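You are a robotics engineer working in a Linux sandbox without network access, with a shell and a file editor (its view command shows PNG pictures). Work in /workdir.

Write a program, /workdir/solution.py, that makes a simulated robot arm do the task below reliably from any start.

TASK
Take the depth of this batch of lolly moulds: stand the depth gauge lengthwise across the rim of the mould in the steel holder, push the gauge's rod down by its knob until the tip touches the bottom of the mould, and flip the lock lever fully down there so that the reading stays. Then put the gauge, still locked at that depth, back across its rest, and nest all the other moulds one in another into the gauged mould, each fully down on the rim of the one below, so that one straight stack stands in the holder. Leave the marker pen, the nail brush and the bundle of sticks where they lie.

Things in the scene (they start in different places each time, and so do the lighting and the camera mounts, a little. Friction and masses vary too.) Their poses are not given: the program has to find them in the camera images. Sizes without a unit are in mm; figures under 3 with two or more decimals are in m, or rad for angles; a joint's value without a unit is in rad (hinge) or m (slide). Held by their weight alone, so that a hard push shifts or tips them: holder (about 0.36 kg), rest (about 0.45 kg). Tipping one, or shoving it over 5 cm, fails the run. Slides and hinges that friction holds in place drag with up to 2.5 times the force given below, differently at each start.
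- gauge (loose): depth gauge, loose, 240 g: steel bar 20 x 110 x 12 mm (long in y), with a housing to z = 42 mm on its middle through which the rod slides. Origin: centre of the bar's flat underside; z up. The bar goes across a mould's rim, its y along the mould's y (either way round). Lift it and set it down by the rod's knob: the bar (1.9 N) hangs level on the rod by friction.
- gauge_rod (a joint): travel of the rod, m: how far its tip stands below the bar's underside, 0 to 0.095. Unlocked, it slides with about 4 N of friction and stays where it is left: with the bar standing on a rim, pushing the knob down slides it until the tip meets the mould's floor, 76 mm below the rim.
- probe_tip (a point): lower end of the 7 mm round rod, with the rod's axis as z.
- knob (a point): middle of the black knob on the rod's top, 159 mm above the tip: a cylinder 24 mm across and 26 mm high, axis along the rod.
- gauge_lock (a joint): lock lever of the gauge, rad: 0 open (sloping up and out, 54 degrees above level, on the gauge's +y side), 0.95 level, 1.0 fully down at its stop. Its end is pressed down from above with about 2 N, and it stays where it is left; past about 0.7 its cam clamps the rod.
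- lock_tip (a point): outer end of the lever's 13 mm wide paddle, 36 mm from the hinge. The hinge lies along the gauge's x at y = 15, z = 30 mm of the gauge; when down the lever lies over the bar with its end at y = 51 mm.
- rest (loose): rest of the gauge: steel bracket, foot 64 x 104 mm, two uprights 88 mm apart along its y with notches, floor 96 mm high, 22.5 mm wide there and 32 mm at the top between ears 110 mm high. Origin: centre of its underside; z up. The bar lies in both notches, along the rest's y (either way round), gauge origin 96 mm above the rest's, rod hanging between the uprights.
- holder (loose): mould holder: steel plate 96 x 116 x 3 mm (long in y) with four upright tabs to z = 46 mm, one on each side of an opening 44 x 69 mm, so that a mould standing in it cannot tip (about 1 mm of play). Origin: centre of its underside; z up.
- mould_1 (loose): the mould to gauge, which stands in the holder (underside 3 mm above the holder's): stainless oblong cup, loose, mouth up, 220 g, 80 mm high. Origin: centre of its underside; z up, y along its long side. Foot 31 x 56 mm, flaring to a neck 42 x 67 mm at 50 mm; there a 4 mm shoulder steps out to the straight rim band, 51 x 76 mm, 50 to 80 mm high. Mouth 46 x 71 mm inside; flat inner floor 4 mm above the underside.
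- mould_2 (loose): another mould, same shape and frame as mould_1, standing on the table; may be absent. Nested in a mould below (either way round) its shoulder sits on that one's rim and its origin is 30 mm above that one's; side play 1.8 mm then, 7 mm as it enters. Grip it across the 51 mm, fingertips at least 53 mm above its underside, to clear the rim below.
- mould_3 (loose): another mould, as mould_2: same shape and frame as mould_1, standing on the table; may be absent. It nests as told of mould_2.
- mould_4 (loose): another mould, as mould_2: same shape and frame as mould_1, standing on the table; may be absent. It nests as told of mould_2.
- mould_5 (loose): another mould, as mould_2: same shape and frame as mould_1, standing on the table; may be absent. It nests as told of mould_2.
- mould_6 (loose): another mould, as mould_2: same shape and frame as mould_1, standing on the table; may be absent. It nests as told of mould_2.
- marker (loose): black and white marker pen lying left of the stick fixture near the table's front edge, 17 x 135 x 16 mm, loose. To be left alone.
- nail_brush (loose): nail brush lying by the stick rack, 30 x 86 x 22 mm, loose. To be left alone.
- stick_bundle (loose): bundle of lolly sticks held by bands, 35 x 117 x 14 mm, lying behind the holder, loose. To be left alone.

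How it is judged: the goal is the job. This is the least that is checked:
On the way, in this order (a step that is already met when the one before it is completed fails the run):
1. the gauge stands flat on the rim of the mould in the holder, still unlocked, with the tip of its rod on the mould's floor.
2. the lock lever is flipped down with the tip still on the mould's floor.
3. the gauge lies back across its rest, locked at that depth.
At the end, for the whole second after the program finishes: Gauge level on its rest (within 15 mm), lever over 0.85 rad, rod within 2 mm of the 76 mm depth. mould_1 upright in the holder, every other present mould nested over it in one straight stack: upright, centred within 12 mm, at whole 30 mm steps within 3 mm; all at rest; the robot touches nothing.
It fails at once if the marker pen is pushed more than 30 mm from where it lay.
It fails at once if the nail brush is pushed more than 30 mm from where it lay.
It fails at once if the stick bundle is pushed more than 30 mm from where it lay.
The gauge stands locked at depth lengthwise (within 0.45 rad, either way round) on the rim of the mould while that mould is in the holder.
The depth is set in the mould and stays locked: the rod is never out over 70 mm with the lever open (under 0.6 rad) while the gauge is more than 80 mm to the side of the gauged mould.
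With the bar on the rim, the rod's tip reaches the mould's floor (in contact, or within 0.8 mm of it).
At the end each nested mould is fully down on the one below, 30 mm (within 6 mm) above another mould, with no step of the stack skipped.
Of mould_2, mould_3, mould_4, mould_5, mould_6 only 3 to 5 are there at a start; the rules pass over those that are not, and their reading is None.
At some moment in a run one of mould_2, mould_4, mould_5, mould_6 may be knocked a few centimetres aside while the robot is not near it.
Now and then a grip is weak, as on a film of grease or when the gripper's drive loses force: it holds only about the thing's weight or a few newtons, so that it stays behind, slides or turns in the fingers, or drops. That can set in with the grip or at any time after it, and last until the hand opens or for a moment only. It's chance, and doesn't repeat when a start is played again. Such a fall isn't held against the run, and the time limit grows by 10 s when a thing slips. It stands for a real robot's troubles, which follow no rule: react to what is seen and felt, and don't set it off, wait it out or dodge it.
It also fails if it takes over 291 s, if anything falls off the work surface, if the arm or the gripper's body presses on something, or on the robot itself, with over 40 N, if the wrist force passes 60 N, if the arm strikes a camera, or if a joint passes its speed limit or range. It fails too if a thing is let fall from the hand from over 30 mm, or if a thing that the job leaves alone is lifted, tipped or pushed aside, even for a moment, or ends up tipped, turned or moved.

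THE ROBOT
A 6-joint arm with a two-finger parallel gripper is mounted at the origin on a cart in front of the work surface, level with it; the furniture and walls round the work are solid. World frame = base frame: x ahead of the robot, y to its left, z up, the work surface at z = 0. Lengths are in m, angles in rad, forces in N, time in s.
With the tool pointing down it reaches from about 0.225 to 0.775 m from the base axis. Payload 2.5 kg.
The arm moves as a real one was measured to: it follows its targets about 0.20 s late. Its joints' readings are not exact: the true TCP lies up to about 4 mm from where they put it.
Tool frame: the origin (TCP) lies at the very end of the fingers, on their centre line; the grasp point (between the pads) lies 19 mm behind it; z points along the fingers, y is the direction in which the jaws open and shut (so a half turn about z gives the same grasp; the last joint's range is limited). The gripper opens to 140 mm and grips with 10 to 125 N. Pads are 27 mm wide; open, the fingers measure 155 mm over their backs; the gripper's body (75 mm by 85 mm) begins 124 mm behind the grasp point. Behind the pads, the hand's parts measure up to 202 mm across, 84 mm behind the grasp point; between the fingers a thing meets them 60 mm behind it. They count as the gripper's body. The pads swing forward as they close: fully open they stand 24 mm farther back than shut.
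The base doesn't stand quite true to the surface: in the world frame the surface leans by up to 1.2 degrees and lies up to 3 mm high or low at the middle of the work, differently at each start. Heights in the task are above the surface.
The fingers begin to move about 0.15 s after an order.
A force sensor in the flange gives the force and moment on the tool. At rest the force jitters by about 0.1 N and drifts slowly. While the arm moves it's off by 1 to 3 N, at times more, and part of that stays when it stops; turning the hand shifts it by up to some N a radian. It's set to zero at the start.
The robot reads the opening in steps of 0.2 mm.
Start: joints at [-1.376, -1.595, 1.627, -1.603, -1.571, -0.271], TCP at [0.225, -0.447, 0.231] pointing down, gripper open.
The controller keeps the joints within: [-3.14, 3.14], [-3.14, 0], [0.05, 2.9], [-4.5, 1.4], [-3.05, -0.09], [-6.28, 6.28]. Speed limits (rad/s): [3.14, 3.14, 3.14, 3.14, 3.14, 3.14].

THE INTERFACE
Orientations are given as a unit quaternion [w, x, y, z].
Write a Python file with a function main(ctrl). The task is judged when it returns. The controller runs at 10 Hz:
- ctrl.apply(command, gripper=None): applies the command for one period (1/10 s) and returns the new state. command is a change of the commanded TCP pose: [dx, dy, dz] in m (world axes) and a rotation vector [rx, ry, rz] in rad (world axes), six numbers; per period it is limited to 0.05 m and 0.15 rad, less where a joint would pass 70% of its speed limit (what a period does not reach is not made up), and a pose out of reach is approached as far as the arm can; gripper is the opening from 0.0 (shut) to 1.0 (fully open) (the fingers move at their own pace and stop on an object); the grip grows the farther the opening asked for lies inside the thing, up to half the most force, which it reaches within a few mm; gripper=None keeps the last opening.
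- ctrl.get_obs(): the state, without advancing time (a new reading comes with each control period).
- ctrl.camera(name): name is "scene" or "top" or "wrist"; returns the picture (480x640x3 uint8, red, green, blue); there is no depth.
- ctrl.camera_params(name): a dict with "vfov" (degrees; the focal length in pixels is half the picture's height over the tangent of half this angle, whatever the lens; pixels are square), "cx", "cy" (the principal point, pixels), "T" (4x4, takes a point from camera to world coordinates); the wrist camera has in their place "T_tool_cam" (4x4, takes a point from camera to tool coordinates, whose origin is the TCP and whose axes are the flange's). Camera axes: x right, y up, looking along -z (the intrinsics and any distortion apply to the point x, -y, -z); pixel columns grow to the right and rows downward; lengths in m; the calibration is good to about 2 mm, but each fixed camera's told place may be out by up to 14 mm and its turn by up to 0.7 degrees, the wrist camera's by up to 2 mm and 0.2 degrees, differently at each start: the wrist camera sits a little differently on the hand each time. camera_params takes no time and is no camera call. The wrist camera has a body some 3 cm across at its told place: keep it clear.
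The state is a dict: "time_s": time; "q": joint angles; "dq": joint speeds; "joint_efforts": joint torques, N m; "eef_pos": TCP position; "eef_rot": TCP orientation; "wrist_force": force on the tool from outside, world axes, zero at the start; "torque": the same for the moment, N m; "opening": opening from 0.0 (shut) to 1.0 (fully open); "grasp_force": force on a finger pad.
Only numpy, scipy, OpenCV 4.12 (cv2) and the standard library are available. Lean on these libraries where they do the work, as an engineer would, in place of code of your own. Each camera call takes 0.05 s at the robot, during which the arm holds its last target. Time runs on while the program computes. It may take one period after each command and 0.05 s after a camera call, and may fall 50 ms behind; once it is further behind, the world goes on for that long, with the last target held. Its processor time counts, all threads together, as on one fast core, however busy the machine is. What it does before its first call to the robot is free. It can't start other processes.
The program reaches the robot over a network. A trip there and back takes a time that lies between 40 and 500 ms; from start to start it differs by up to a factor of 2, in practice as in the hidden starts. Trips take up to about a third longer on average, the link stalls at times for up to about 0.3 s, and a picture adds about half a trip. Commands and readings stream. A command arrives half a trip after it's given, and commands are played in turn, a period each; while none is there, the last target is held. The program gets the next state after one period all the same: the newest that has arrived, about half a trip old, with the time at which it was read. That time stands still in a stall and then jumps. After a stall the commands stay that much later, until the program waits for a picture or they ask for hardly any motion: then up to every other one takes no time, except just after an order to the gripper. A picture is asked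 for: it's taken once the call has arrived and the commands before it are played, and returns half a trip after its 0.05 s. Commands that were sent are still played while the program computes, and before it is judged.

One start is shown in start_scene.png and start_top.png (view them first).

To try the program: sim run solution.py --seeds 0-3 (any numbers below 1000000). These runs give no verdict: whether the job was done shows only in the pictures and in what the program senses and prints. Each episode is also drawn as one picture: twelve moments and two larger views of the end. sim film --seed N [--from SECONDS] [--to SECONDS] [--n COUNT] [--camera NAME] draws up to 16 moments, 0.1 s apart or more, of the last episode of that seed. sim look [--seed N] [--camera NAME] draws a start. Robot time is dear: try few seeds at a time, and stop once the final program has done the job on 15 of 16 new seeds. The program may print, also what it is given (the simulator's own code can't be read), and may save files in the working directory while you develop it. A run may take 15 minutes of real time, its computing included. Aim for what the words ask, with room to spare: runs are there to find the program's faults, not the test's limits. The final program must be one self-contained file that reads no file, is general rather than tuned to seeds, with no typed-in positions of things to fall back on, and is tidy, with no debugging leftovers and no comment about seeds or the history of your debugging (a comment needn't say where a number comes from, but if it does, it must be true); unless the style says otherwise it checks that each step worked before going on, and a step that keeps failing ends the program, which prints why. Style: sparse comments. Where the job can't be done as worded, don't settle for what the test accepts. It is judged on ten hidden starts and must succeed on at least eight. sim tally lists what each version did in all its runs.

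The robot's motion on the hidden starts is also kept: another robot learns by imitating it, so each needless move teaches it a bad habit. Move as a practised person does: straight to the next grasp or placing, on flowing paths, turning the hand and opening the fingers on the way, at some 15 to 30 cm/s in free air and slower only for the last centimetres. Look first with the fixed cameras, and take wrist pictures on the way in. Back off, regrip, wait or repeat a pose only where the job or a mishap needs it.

View /workdir/start_scene.png

View /workdir/start_top.png

```bash
cd /workdir; ls -la; sim --help; sim run --help; sim look --help; sim film --help; nproc; python3 -V; python3 -c "import scipy,numpy;print(scipy.__version__,numpy.__version__)"; pip list 2>/dev/null
```

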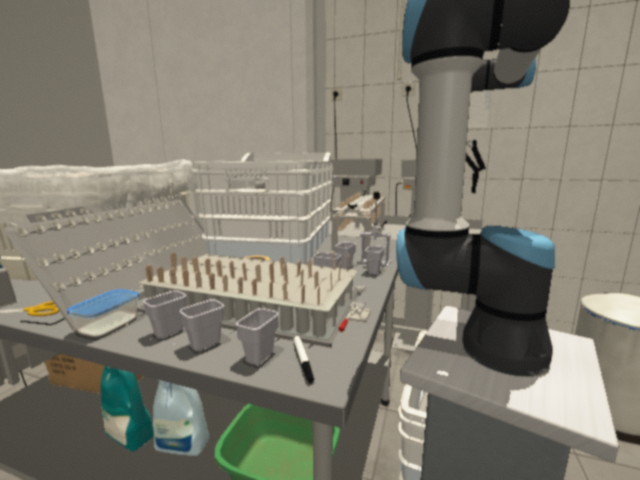

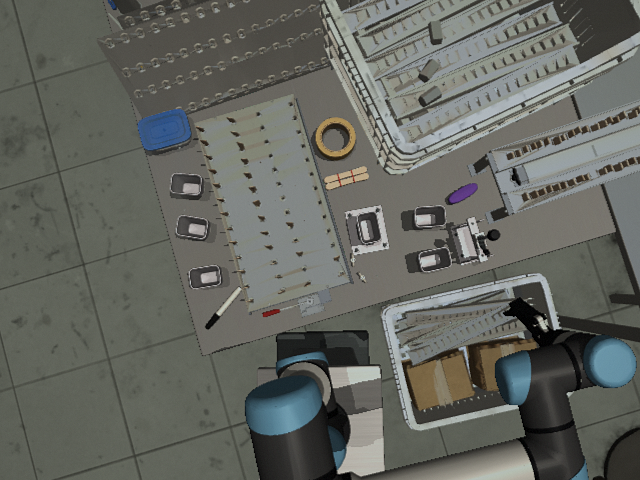

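```text
total 888
drwxr-xr-x  3 agent agent   4096 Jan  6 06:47 .
drwxr-xr-x 23 root  root    4096 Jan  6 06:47 ..
drwxr-xr-x  2 agent agent   4096 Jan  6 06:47 pics
-rw-r--r--  1 agent agent 399782 Jan  1  1970 start_scene.png
-rw-r--r--  1 agent agent 491682 Jan  1  1970 start_top.png
usage: sim [-h] {run,look,film,tally} ...

positional arguments:
  {run,look,film,tally}

options:
  -h, --help            show this help message and exit
usage: sim run [-h] [--seeds SEEDS] [--film] program

positional arguments:
  program

options:
  -h, --help     show this help message and exit
  --seeds SEEDS
  --film
usage: sim look [-h] [--seed SEED] [--camera CAMERA]

options:
  -h, --help       show this help message and exit
  --seed SEED
  --camera CAMERA
usage: sim film [-h] [--seed SEED] [--from START] [--to STOP] [--n N]
                [--camera CAMERA]

options:
  -h, --help       show this help message and exit
  --seed SEED
  --from START
  --to STOP
  --n N
  --camera CAMERA
4
Python 3.13.15
1.16.1 2.3.5
```

```bash
cd /workdir; for s in 0 1 2 3 4 5; do sim look --seed $s --camera top; done; sim look --seed 0 --camera wrist; sim look --seed 0; ls -la pics; sim tally
```

```text
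picture: /workdir/pics/look_1.png
picture: /workdir/pics/look_2.png
picture: /workdir/pics/look_3.png
picture: /workdir/pics/look_4.png
picture: /workdir/pics/look_5.png
picture: /workdir/pics/look_6.png
picture: /workdir/pics/look_7.png
picture: /workdir/pics/look_8.png
total 3692
drwxr-xr-x 2 agent agent   4096 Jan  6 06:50 .
drwxr-xr-x 3 agent agent   4096 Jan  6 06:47 ..
-rw-r--r-- 1 agent agent 485993 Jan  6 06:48 look_1.png
-rw-r--r-- 1 agent agent 491235 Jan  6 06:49 look_2.png
-rw-r--r-- 1 agent agent 498319 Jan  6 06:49 look_3.png
-rw-r--r-- 1 agent agent 493093 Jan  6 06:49 look_4.png
-rw-r--r-- 1 agent agent 496363 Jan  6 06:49 look_5.png
-rw-r--r-- 1 agent agent 495070 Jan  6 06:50 look_6.png
-rw-r--r-- 1 agent agent 411076 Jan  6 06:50 look_7.png
-rw-r--r-- 1 agent agent 388708 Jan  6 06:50 look_8.png
no runs yet
```

```bash
cd /workdir; python3 -c "
import cv2,numpy as np
ims=[cv2.resize(cv2.imread(f'pics/look_{i}.png')[100:380,120:560],None,fx=2,fy=2,interpolation=cv2.INTER_CUBIC) for i in range(1,7)]
cv2.imwrite('m.png',np.vstack([np.hstack(ims[i:i+2]) for i in (0,2,4)]))"
```

View /workdir/m.png

View /workdir/pics/look_7.png

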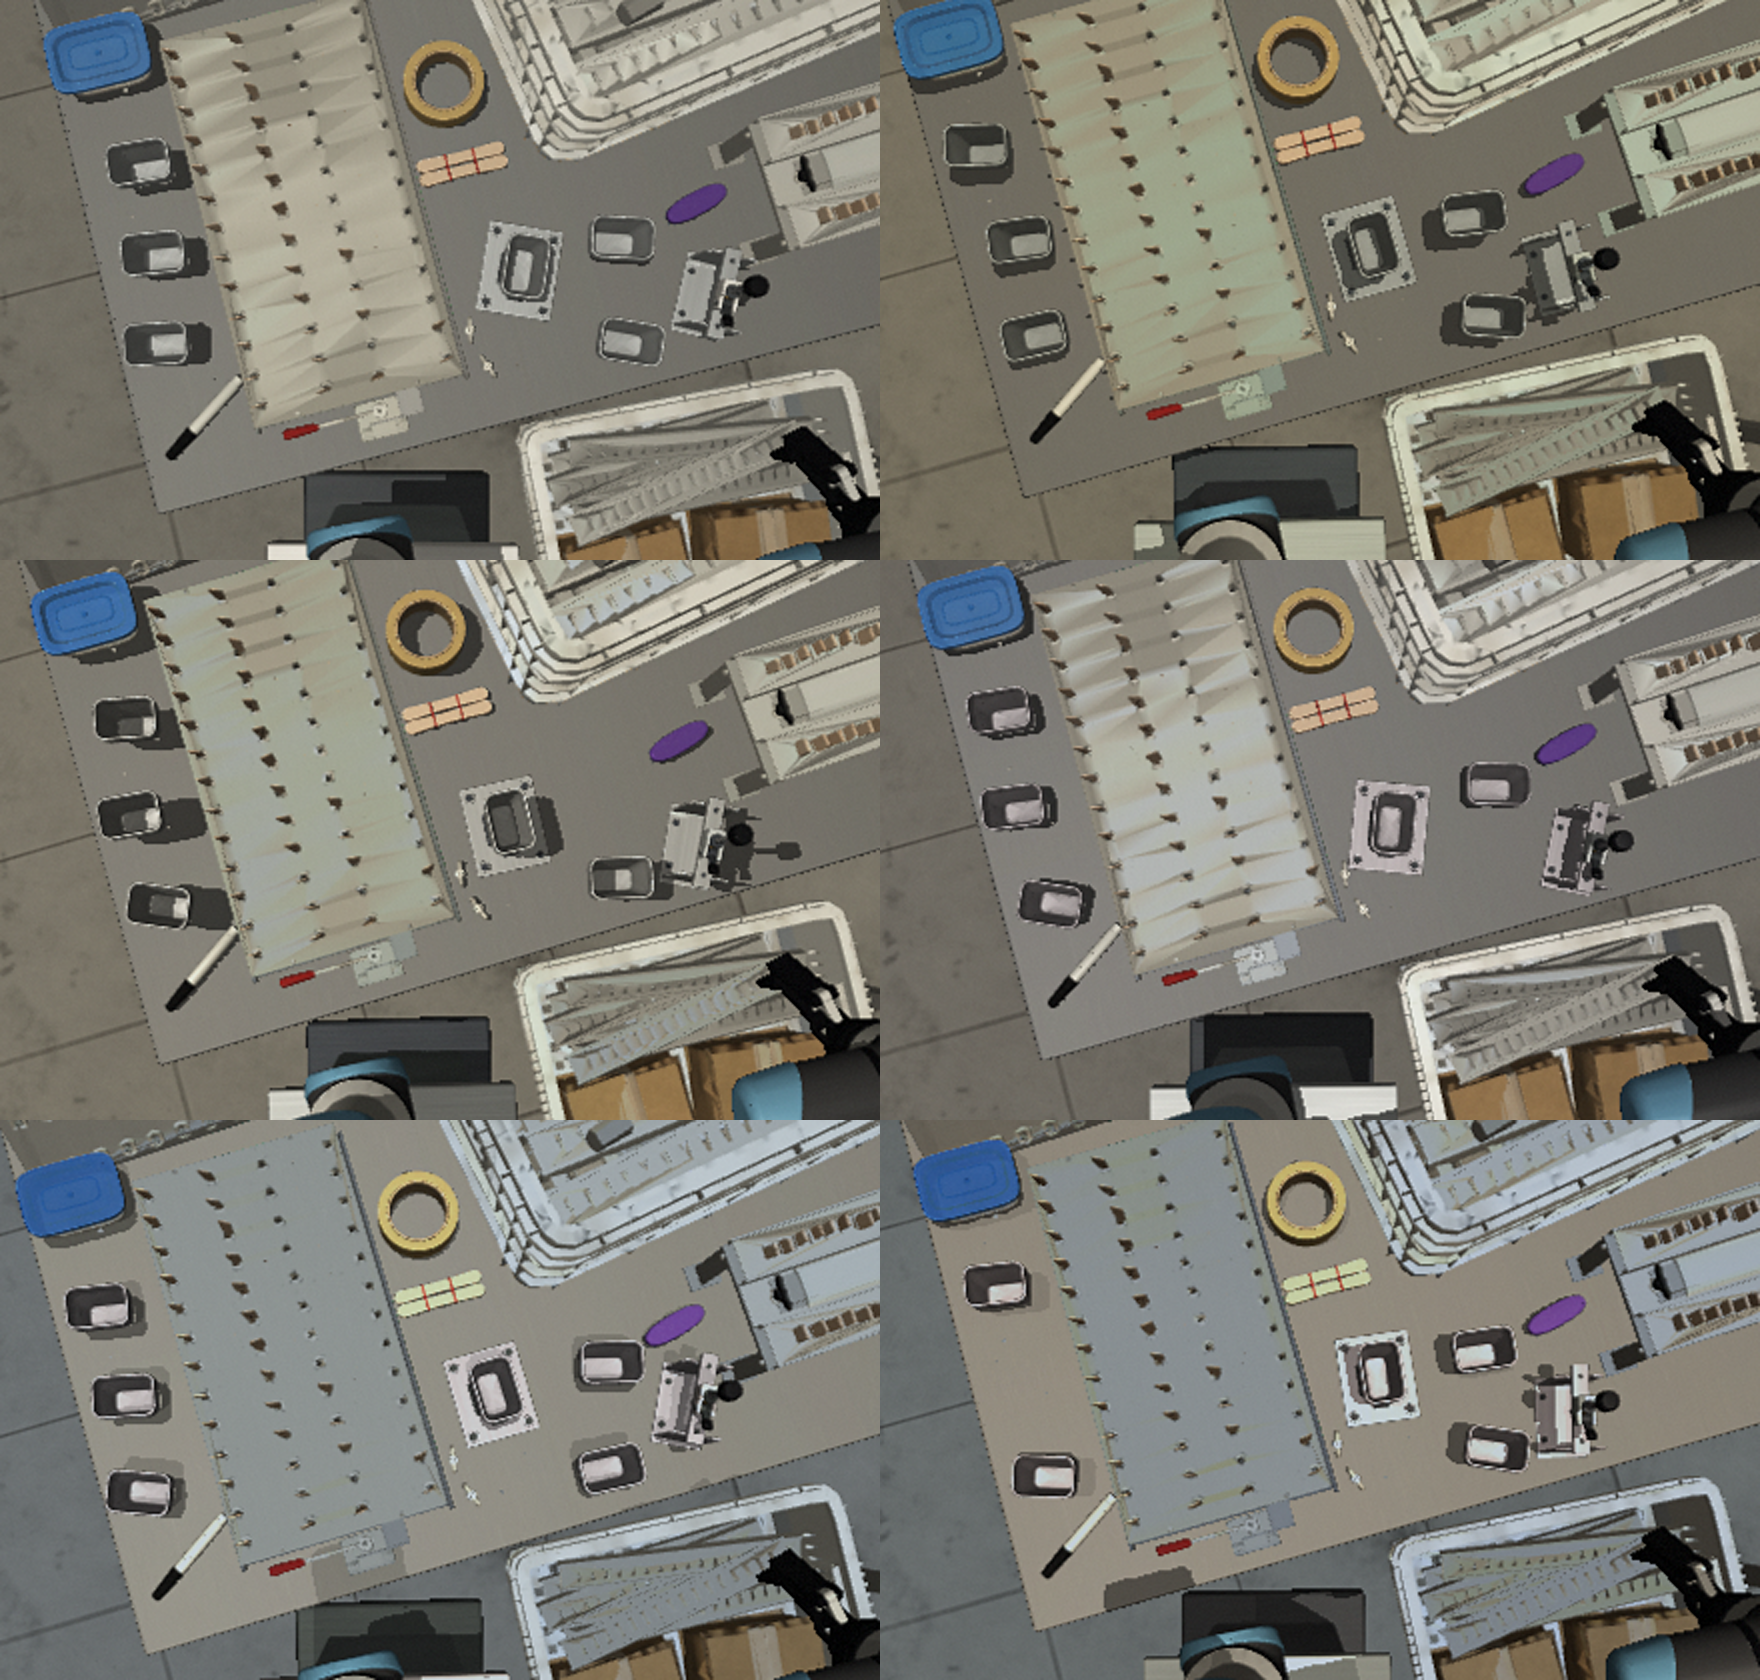

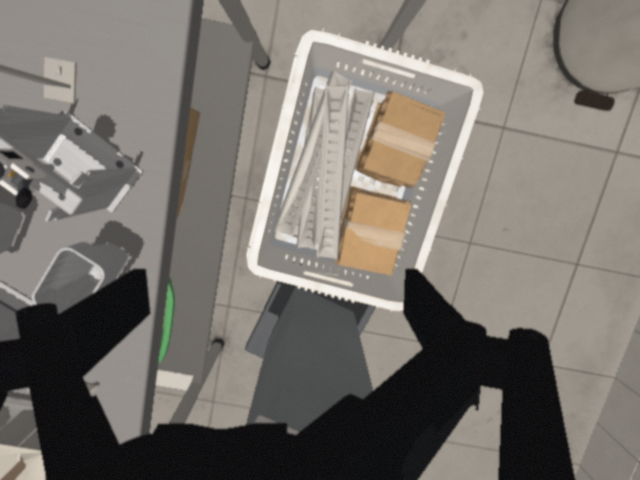

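```bash
cd /workdir; mkdir -p data; cat > p0.py <<'E'
import numpy as np, cv2, pickle, time
def main(ctrl):
    np.set_printoptions(precision=4,suppress=True)
    o=ctrl.get_obs(); print(o)
    d={}
    for n in ("top","scene","wrist"):
        p=ctrl.camera_params(n); print(n,p)
        d[n]=(p,ctrl.camera(n)); print(ctrl.get_obs()['time_s'])
    d['obs']=o
    pickle.dump(d,open(f'data/s_{time.time():.0f}.pkl','wb'))
E
time sim run p0.py --seeds 0; ls data pics
```

```text
seed 0: ran (1.79 s)
  peaks (forces smoothed over 0.04 s; joint_speed as a share of its limit): {'wrist_N': 0.03, 'joint_speed': 0.0}
  printed:
    {'time_s': 0.0, 'q': array([-1.3763, -1.5945,  1.6272, -1.6035, -1.5708, -0.2714]), 'dq': array([ 0.0003, -0.0002, -0.0001, -0.0011, -0.0001, -0.0001]), 'joint_efforts': array([ -0.2096, -22.297 , -23.7242,  -2.6515,  -0.0107,   0.0016]), 'eef_pos': array([ 0.2246, -0.4467,  0.2312]), 'eef_rot': array([-0.    ,  0.8512, -0.5248, -0.    ]), 'wrist_force': array([0., 0., 0.]), 'torque': array([-0.    , -0.0007,  0.0004]), 'grasp_force': 0.0, 'opening': 1.0006857142857142}
    top {'vfov': 45.3394250816639, 'cx': 323.2692311578916, 'cy': 237.68290581301335, 'T': array([[-0.003 ,  0.9973, -0.0737,  0.388 ],
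           [-0.9999, -0.0037, -0.0099, -0.03  ],
           [-0.0101,  0.0736,  0.9972,  1.4809],
           [ 0.    ,  0.    ,  0.    ,  1.    ]])}
    0.1167
    scene {'vfov': 72.41799185293664, 'cx': 320.61590752217114, 'cy': 240.02359471674694, 'T': array([[-0.8169,  0.1091, -0.5663, -0.0424],
           [-0.5759, -0.2079,  0.7907,  0.6269],
           [-0.0315,  0.9721,  0.2326,  0.3621],
           [ 0.    ,  0.    ,  0.    ,  1.    ]])}
    0.2667
    wrist {'vfov': 64.24327739908477, 'cx': 318.379798788128, 'cy': 239.82415361505025, 'T_tool_cam': array([[ 0.001 ,  0.9771,  0.213 ,  0.0724],
           [ 1.    , -0.0009, -0.0005,  0.0236],
           [-0.0003,  0.213 , -0.9771, -0.2239],
           [ 0.    ,  0.    ,  0.    ,  1.    ]])}
    0.45
1 run
data:
s_1799218283.pkl

pics:
look_1.png
look_2.png
look_3.png
look_4.png
look_5.png
look_6.png
look_7.png
look_8.png

real	0m25.415s
user	0m0.052s
sys	0m0.009s
```

```bash
cd /workdir; mv data/s_*.pkl data/s0.pkl; cat > t.py <<'E'
import pickle,numpy as np,cv2
d=pickle.load(open('data/s0.pkl','rb'));p,im=d['top']
f=240/np.tan(np.radians(p['vfov']/2));T=p['T']
def bp(u,v,z):
    r=T[:3,:3]@[(u-p['cx'])/f,-(v-p['cy'])/f,-1];return T[:3,3]+r*(z-T[2,3])/r[2]
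for n,u,v,z in [('m1',530,266,.083),('m',622,238,.08),('m',630,341,.08),('l',139,162,.08),('l',153,253,.08),('l',155,343,.08),('knob',756,287,.26),('bar',735,255,.108),('bar',720,335,.108)]:
    print(n,bp(u/2+120,v/2+100,z).round(3))
cv2.imwrite('m.png',cv2.resize(im[180:300,330:520,::-1],None,fx=7,fy=7,interpolation=cv2.INTER_CUBIC))
E
python3 t.py
```

View /workdir/m.png

```text
m1 [ 0.502 -0.167  0.083]
m [ 0.536 -0.28   0.08 ]
m [ 0.41  -0.287  0.08 ]
l [0.633 0.314 0.08 ]
l [0.52  0.295 0.08 ]
l [0.41  0.291 0.08 ]
knob [ 0.464 -0.389  0.26 ]
bar [ 0.512 -0.409  0.108]
bar [ 0.417 -0.389  0.108]
```

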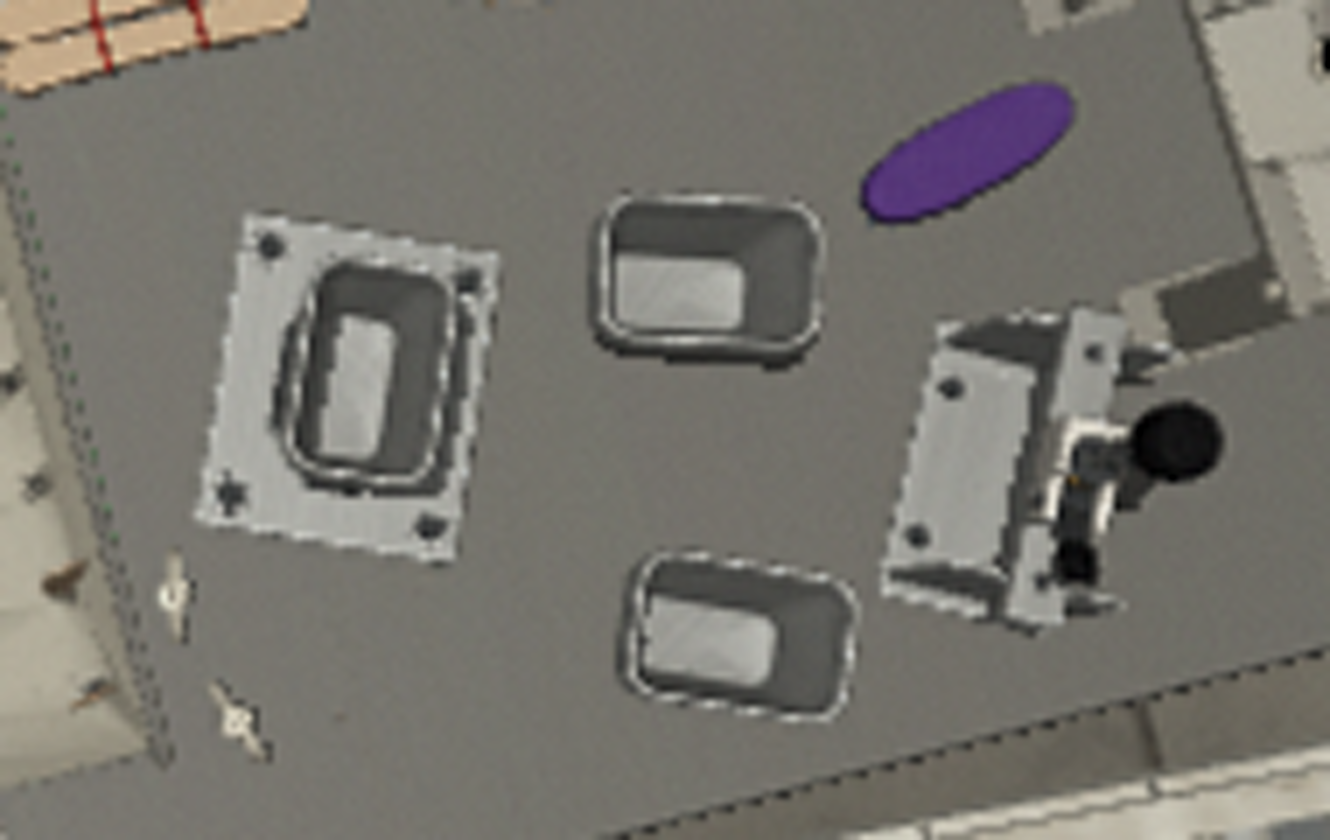

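```bash
cd /workdir; cat > p1.py <<'E'
import numpy as np, cv2, pickle, time
from scipy.spatial.transform import Rotation as Rot
def main(ctrl):
    np.set_printoptions(precision=4,suppress=True)
    o=ctrl.get_obs(); P=o['eef_pos'].copy(); R=Rot.from_quat(o['eef_rot'],scalar_first=True).as_matrix()
    Y=np.arctan2(R[1,0],R[0,0]); log=[]; pics=[]
    def go(p,yaw,g=None,T=1.5):
        nonlocal P,Y
        p=np.array(p);yaw=np.radians(yaw);n=int(T*10);p0,y0=P.copy(),Y
        for i in range(1,n+1):
            s=i/n;s=s*s*(3-2*s)
            q=p0+(p-p0)*s;y=y0+(yaw-y0)*s
            o=ctrl.apply([*(q-P),0,0,y-Y],g);P,Y=q,y;log.append((P.copy(),Y,o))
    def shot(name):
        for i in range(5):
            o=ctrl.apply(np.zeros(6));log.append((P.copy(),Y,o))
        im=ctrl.camera('wrist');o=ctrl.get_obs();pics.append((name,im,o));print(name,P,o['eef_pos'],o['wrist_force'],o['opening'])
    go([.3,-.43,.32],-100,.45,1.2)
    go([.464,-.389,.30],-192,.45,2);shot('g180')
    go([.464,-.389,.30],-192,0.,.5);shot('gclosed');shot('gclosed')
    go([.50,-.167,.30],-192,.45,1.5);shot('h.30')
    go([.50,-.167,.16],-190,.45,1.2);shot('h.16')
    go([.50,-.167,.30],-192,.55,1.2)
    go([.464,-.389,.30],-12,.55,3.2);shot('g0')
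    go([.536,-.28,.28],-90,.55,1.5)
    go([.536,-.28,.13],-90,.55,1.2);shot('r')
    go([.536,-.28,.28],-90,.55,1.2)
    go([.52,.295,.28],-90,.55,3);shot('lhigh')
    go([.52,.295,.14],-90,.55,1.2);shot('l')
    pickle.dump((ctrl.camera_params('wrist'),pics,log),open('data/w0.pkl','wb'))
E
time sim run p1.py --seeds 0; python3 -c "
import pickle,cv2,numpy as np
p,pics,log=pickle.load(open('data/w0.pkl','rb'))
ims=[x[1][:,:,::-1] for x in pics]
cv2.imwrite('m.png',np.vstack([np.hstack(ims[i:i+3]) for i in (0,3,6)]))
np.set_printoptions(precision=4,suppress=True,linewidth=200)
for P,Y,o in log[:75]: print(round(o['time_s'],3),P,o['eef_pos'],o['wrist_force'].round(1),round(o['opening'],3),round(o['grasp_force'],1))
"
```

View /workdir/m.png

```text
seed 0: ran (26.36 s)
  peaks (forces smoothed over 0.04 s; joint_speed as a share of its limit): {'wrist_N': 0.9, 'joint_speed': 0.51}
  printed:
    g180 [ 0.464 -0.389  0.3  ] [ 0.464 -0.389  0.3  ] [  3.6324 -15.5916  -0.2829] 0.45059285714285713
    gclosed [ 0.464 -0.389  0.3  ] [ 0.464 -0.389  0.3  ] [  3.6977 -15.6207  -0.3292] 0.0
    gclosed [ 0.464 -0.389  0.3  ] [ 0.464 -0.389  0.3  ] [  3.5079 -15.431   -0.3162] 0.0
    h.30 [ 0.5   -0.167  0.3  ] [ 0.5   -0.167  0.3  ] [  4.3719 -15.6791  -0.2578] 0.45059285714285713
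    h.16 [ 0.5   -0.167  0.16 ] [ 0.5   -0.167  0.16 ] [  3.9904 -15.5156  -0.0128] 0.45059285714285713
    g0 [ 0.464 -0.389  0.3  ] [ 0.464 -0.389  0.3  ] [-7.6631 -1.9019 -0.1903] 0.550092857142857
    r [ 0.536 -0.28   0.13 ] [ 0.536  -0.28    0.1301] [ 3.9606 -1.6085  0.2008] 0.550092857142857
    lhigh [0.52  0.295 0.28 ] [0.52   0.2948 0.28  ] [ 3.8526 -2.1496  0.136 ] 0.550092857142857
    l [0.52  0.295 0.14 ] [0.52   0.295  0.1401] [ 3.6948 -1.5526 -0.0748] 0.550092857142857
seed 0 drawn, picture: /workdir/pics/film_2_0.png
1 run
0.067 [ 0.226  -0.4464  0.2329] [ 0.2246 -0.4467  0.2312] [ 0.   0.1 -0.1] 1.001 0.0
0.167 [ 0.2301 -0.4455  0.2378] [ 0.2248 -0.4466  0.2314] [-0.1  0.1  0.1] 1.001 0.0
0.267 [ 0.2363 -0.4441  0.2451] [ 0.2259 -0.4464  0.2327] [-0.2 -0.4 -0.9] 0.886 0.0
0.367 [ 0.2441 -0.4424  0.2542] [ 0.2288 -0.4458  0.2362] [-0.4  0.3 -0.5] 0.706 0.0
0.467 [ 0.2529 -0.4404  0.2646] [ 0.2332 -0.4449  0.2413] [-0.1 -0.2 -0.9] 0.527 0.0
0.558 [ 0.2623 -0.4384  0.2756] [ 0.2384 -0.4437  0.2474] [ 0.1  0.2 -1. ] 0.451 0.0
0.658 [ 0.2716 -0.4363  0.2866] [ 0.2457 -0.4422  0.256 ] [ 0.8 -0.2 -0.3] 0.451 0.0
0.717 [ 0.2804 -0.4343  0.297 ] [ 0.2505 -0.4412  0.2617] [ 1.1 -0.8 -0.6] 0.451 0.0
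0.858 [ 0.2882 -0.4326  0.3061] [ 0.2631 -0.4385  0.2765] [ 2.9 -2.  -0.3] 0.451 0.0
0.95 [ 0.2944 -0.4312  0.3134] [ 0.2713 -0.4367  0.2862] [ 2.8 -1.9 -0.5] 0.451 0.0
1.05 [ 0.2985 -0.4303  0.3183] [ 0.2798 -0.4348  0.2962] [ 3.7 -1.6 -0.1] 0.451 0.0
1.167 [ 0.3  -0.43  0.32] [ 0.2883 -0.4329  0.3063] [ 4.4 -2.  -0.3] 0.451 0.0
1.267 [ 0.3012 -0.4297  0.3199] [ 0.2939 -0.4316  0.3128] [ 4.7 -2.1  0.1] 0.451 0.0
1.367 [ 0.3046 -0.4289  0.3194] [ 0.2974 -0.4307  0.3169] [ 4.5 -1.7 -0.2] 0.451 0.0
1.467 [ 0.31   -0.4275  0.3188] [ 0.2997 -0.4302  0.3187] [ 4.7 -2.6 -0.1] 0.451 0.0
1.567 [ 0.3171 -0.4257  0.3179] [ 0.3024 -0.4295  0.3193] [ 4.3 -2.9 -0.2] 0.451 0.0
1.667 [ 0.3256 -0.4236  0.3169] [ 0.3064 -0.4285  0.319 ] [ 5.1 -3.2 -0.2] 0.451 0.0
1.767 [ 0.3354 -0.4211  0.3157] [ 0.312  -0.4271  0.3185] [ 5.  -3.  -0.6] 0.451 0.0
1.867 [ 0.3462 -0.4184  0.3144] [ 0.3192 -0.4253  0.3176] [ 5.7 -4.1 -0.1] 0.451 0.0
1.967 [ 0.3577 -0.4156  0.313 ] [ 0.3278 -0.4232  0.3166] [ 6.4 -5.1 -0.2] 0.451 0.0
2.067 [ 0.3697 -0.4126  0.3115] [ 0.3376 -0.4208  0.3154] [ 6.4 -6.1 -0.6] 0.451 0.0
2.167 [ 0.382  -0.4095  0.31  ] [ 0.3484 -0.4181  0.3142] [ 6.2 -6.4 -0.4] 0.451 0.0
2.267 [ 0.3943 -0.4064  0.3085] [ 0.3598 -0.4153  0.3128] [ 6.6 -7.2  0.4] 0.451 0.0
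2.358 [ 0.4063 -0.4034  0.307 ] [ 0.3707 -0.4126  0.3115] [ 6.6 -8.  -0.5] 0.451 0.0
2.467 [ 0.4178 -0.4006  0.3056] [ 0.3838 -0.4093  0.3099] [ 7.1 -9.2 -0.1] 0.451 0.0
2.558 [ 0.4286 -0.3979  0.3043] [ 0.3948 -0.4065  0.3085] [  6.9 -10.5   0.3] 0.451 0.0
2.667 [ 0.4384 -0.3954  0.3031] [ 0.4076 -0.4033  0.307 ] [  6.6 -11.4  -0.4] 0.451 0.0
2.767 [ 0.4469 -0.3933  0.3021] [ 0.4189 -0.4005  0.3056] [  7.  -11.4  -0.9] 0.451 0.0
2.85 [ 0.454  -0.3915  0.3012] [ 0.4277 -0.3983  0.3045] [  6.1 -13.8   0.1] 0.451 0.0
2.967 [ 0.4594 -0.3901  0.3006] [ 0.4389 -0.3955  0.3031] [  5.7 -13.6   0.3] 0.451 0.0
3.067 [ 0.4628 -0.3893  0.3001] [ 0.4471 -0.3934  0.3021] [  5.3 -14.3  -0. ] 0.451 0.0
3.167 [ 0.464 -0.389  0.3  ] [ 0.4538 -0.3916  0.3013] [  4.5 -14.9  -0.7] 0.451 0.0
3.267 [ 0.464 -0.389  0.3  ] [ 0.4587 -0.3904  0.3006] [  4.7 -15.2   0.2] 0.451 0.0
3.358 [ 0.464 -0.389  0.3  ] [ 0.4615 -0.3896  0.3003] [  4.  -15.9  -0.4] 0.451 0.0
3.467 [ 0.464 -0.389  0.3  ] [ 0.4631 -0.3892  0.3001] [  3.6 -15.3  -0.2] 0.451 0.0
3.567 [ 0.464 -0.389  0.3  ] [ 0.4637 -0.3891  0.3   ] [  3.8 -15.6  -0.1] 0.451 0.0
3.667 [ 0.464 -0.389  0.3  ] [ 0.4639 -0.389   0.3   ] [  3.8 -15.6  -0.4] 0.451 0.0
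3.958 [ 0.464 -0.389  0.3  ] [ 0.464 -0.389  0.3  ] [  3.9 -15.8  -0.2] 0.451 0.0
4.058 [ 0.464 -0.389  0.3  ] [ 0.464 -0.389  0.3  ] [  3.8 -15.6  -0.2] 0.451 0.0
4.158 [ 0.464 -0.389  0.3  ] [ 0.464 -0.389  0.3  ] [  3.7 -16.   -0.3] 0.335 0.0
4.258 [ 0.464 -0.389  0.3  ] [ 0.464 -0.389  0.3  ] [  3.9 -15.7  -0.4] 0.156 0.0
4.358 [ 0.464 -0.389  0.3  ] [ 0.464 -0.389  0.3  ] [  3.8 -15.5  -0.3] 0.004 0.0
4.458 [ 0.464 -0.389  0.3  ] [ 0.464 -0.389  0.3  ] [  3.7 -15.6  -0.2] 0.0 0.0
4.558 [ 0.464 -0.389  0.3  ] [ 0.464 -0.389  0.3  ] [  3.9 -15.5  -0.3] 0.0 0.0
4.658 [ 0.464 -0.389  0.3  ] [ 0.464 -0.389  0.3  ] [  3.7 -15.6  -0.1] 0.0 0.0
4.75 [ 0.464 -0.389  0.3  ] [ 0.464 -0.389  0.3  ] [  3.8 -15.8  -0. ] 0.0 0.0
4.858 [ 0.464 -0.389  0.3  ] [ 0.464 -0.389  0.3  ] [  3.6 -15.6  -0.4] 0.0 0.0
5.133 [ 0.464 -0.389  0.3  ] [ 0.464 -0.389  0.3  ] [  3.6 -15.7  -0.2] 0.0 0.0
5.225 [ 0.464 -0.389  0.3  ] [ 0.464 -0.389  0.3  ] [  3.7 -15.5  -0.4] 0.0 0.0
5.325 [ 0.464 -0.389  0.3  ] [ 0.464 -0.389  0.3  ] [  3.8 -15.6  -0.3] 0.0 0.0
5.433 [ 0.464 -0.389  0.3  ] [ 0.464 -0.389  0.3  ] [  3.7 -15.4  -0.4] 0.0 0.0
5.525 [ 0.464 -0.389  0.3  ] [ 0.464 -0.389  0.3  ] [  3.7 -15.8  -0.4] 0.0 0.0
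5.792 [ 0.4645 -0.3862  0.3   ] [ 0.464 -0.389  0.3  ] [  3.8 -15.8  -0.1] 0.0 0.0
5.892 [ 0.4657 -0.3782  0.3   ] [ 0.4641 -0.3888  0.3   ] [  3.6 -16.   -0.2] 0.0 0.0
6.0 [ 0.4677 -0.3659  0.3   ] [ 0.4644 -0.3865  0.3   ] [  4.4 -15.9   0. ] 0.115 0.0
6.1 [ 0.4703 -0.3501  0.3   ] [ 0.4654 -0.3808  0.2999] [  4.1 -15.8   0. ] 0.294 0.0
6.2 [ 0.4733 -0.3314  0.3   ] [ 0.467  -0.3711  0.2999] [  4.1 -16.5   0.1] 0.446 0.0
6.3 [ 0.4767 -0.3109  0.3   ] [ 0.4692 -0.3582  0.3   ] [  3.4 -16.8  -0.1] 0.451 0.0
6.4 [ 0.4802 -0.2891  0.3   ] [ 0.4719 -0.3423  0.3   ] [  3.8 -16.3  -0.5] 0.451 0.0
6.5 [ 0.4838 -0.2669  0.3   ] [ 0.4751 -0.3237  0.3001] [  3.3 -16.3  -0.5] 0.451 0.0
6.6 [ 0.4873 -0.2451  0.3   ] [ 0.4785 -0.3033  0.3001] [  3.8 -16.5  -0.3] 0.451 0.0
6.692 [ 0.4907 -0.2246  0.3   ] [ 0.4817 -0.2837  0.3002] [  5.3 -15.8   0.2] 0.451 0.0
6.8 [ 0.4937 -0.2059  0.3   ] [ 0.4855 -0.2603  0.3002] [  3.8 -16.   -0.3] 0.451 0.0
6.883 [ 0.4963 -0.1901  0.3   ] [ 0.4883 -0.2427  0.3001] [  4.6 -15.7   0.7] 0.451 0.0
6.992 [ 0.4983 -0.1778  0.3   ] [ 0.4918 -0.2214  0.3001] [  4.5 -15.7   0. ] 0.451 0.0
7.1 [ 0.4995 -0.1698  0.3   ] [ 0.4947 -0.2025  0.3001] [  4.3 -15.1   0.3] 0.451 0.0
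7.2 [ 0.5   -0.167  0.3  ] [ 0.4969 -0.1882  0.3001] [  4.1 -15.1  -0.2] 0.451 0.0
7.292 [ 0.5   -0.167  0.3  ] [ 0.4984 -0.1784  0.3001] [  3.8 -15.3  -0.5] 0.451 0.0
7.4 [ 0.5   -0.167  0.3  ] [ 0.4994 -0.1715  0.3001] [  4.2 -15.4   0.2] 0.451 0.0
7.492 [ 0.5   -0.167  0.3  ] [ 0.4997 -0.1689  0.3001] [  4.2 -15.5  -0. ] 0.451 0.0
7.6 [ 0.5   -0.167  0.3  ] [ 0.4999 -0.1676  0.3   ] [  4.3 -15.7  -0.2] 0.451 0.0
7.7 [ 0.5   -0.167  0.3  ] [ 0.5    -0.1672  0.3   ] [  4.3 -15.7  -0.2] 0.451 0.0
7.958 [ 0.5    -0.167   0.2972] [ 0.5   -0.167  0.3  ] [  4.3 -15.7  -0.2] 0.451 0.0
8.067 [ 0.5    -0.167   0.2896] [ 0.5    -0.167   0.2996] [  4.3 -15.5   0. ] 0.451 0.0
8.167 [ 0.5    -0.167   0.2781] [ 0.5001 -0.1671  0.2973] [  3.8 -15.7   0.5] 0.451 0.0

real	1m57.380s
user	0m0.058s
sys	0m0.041s
```

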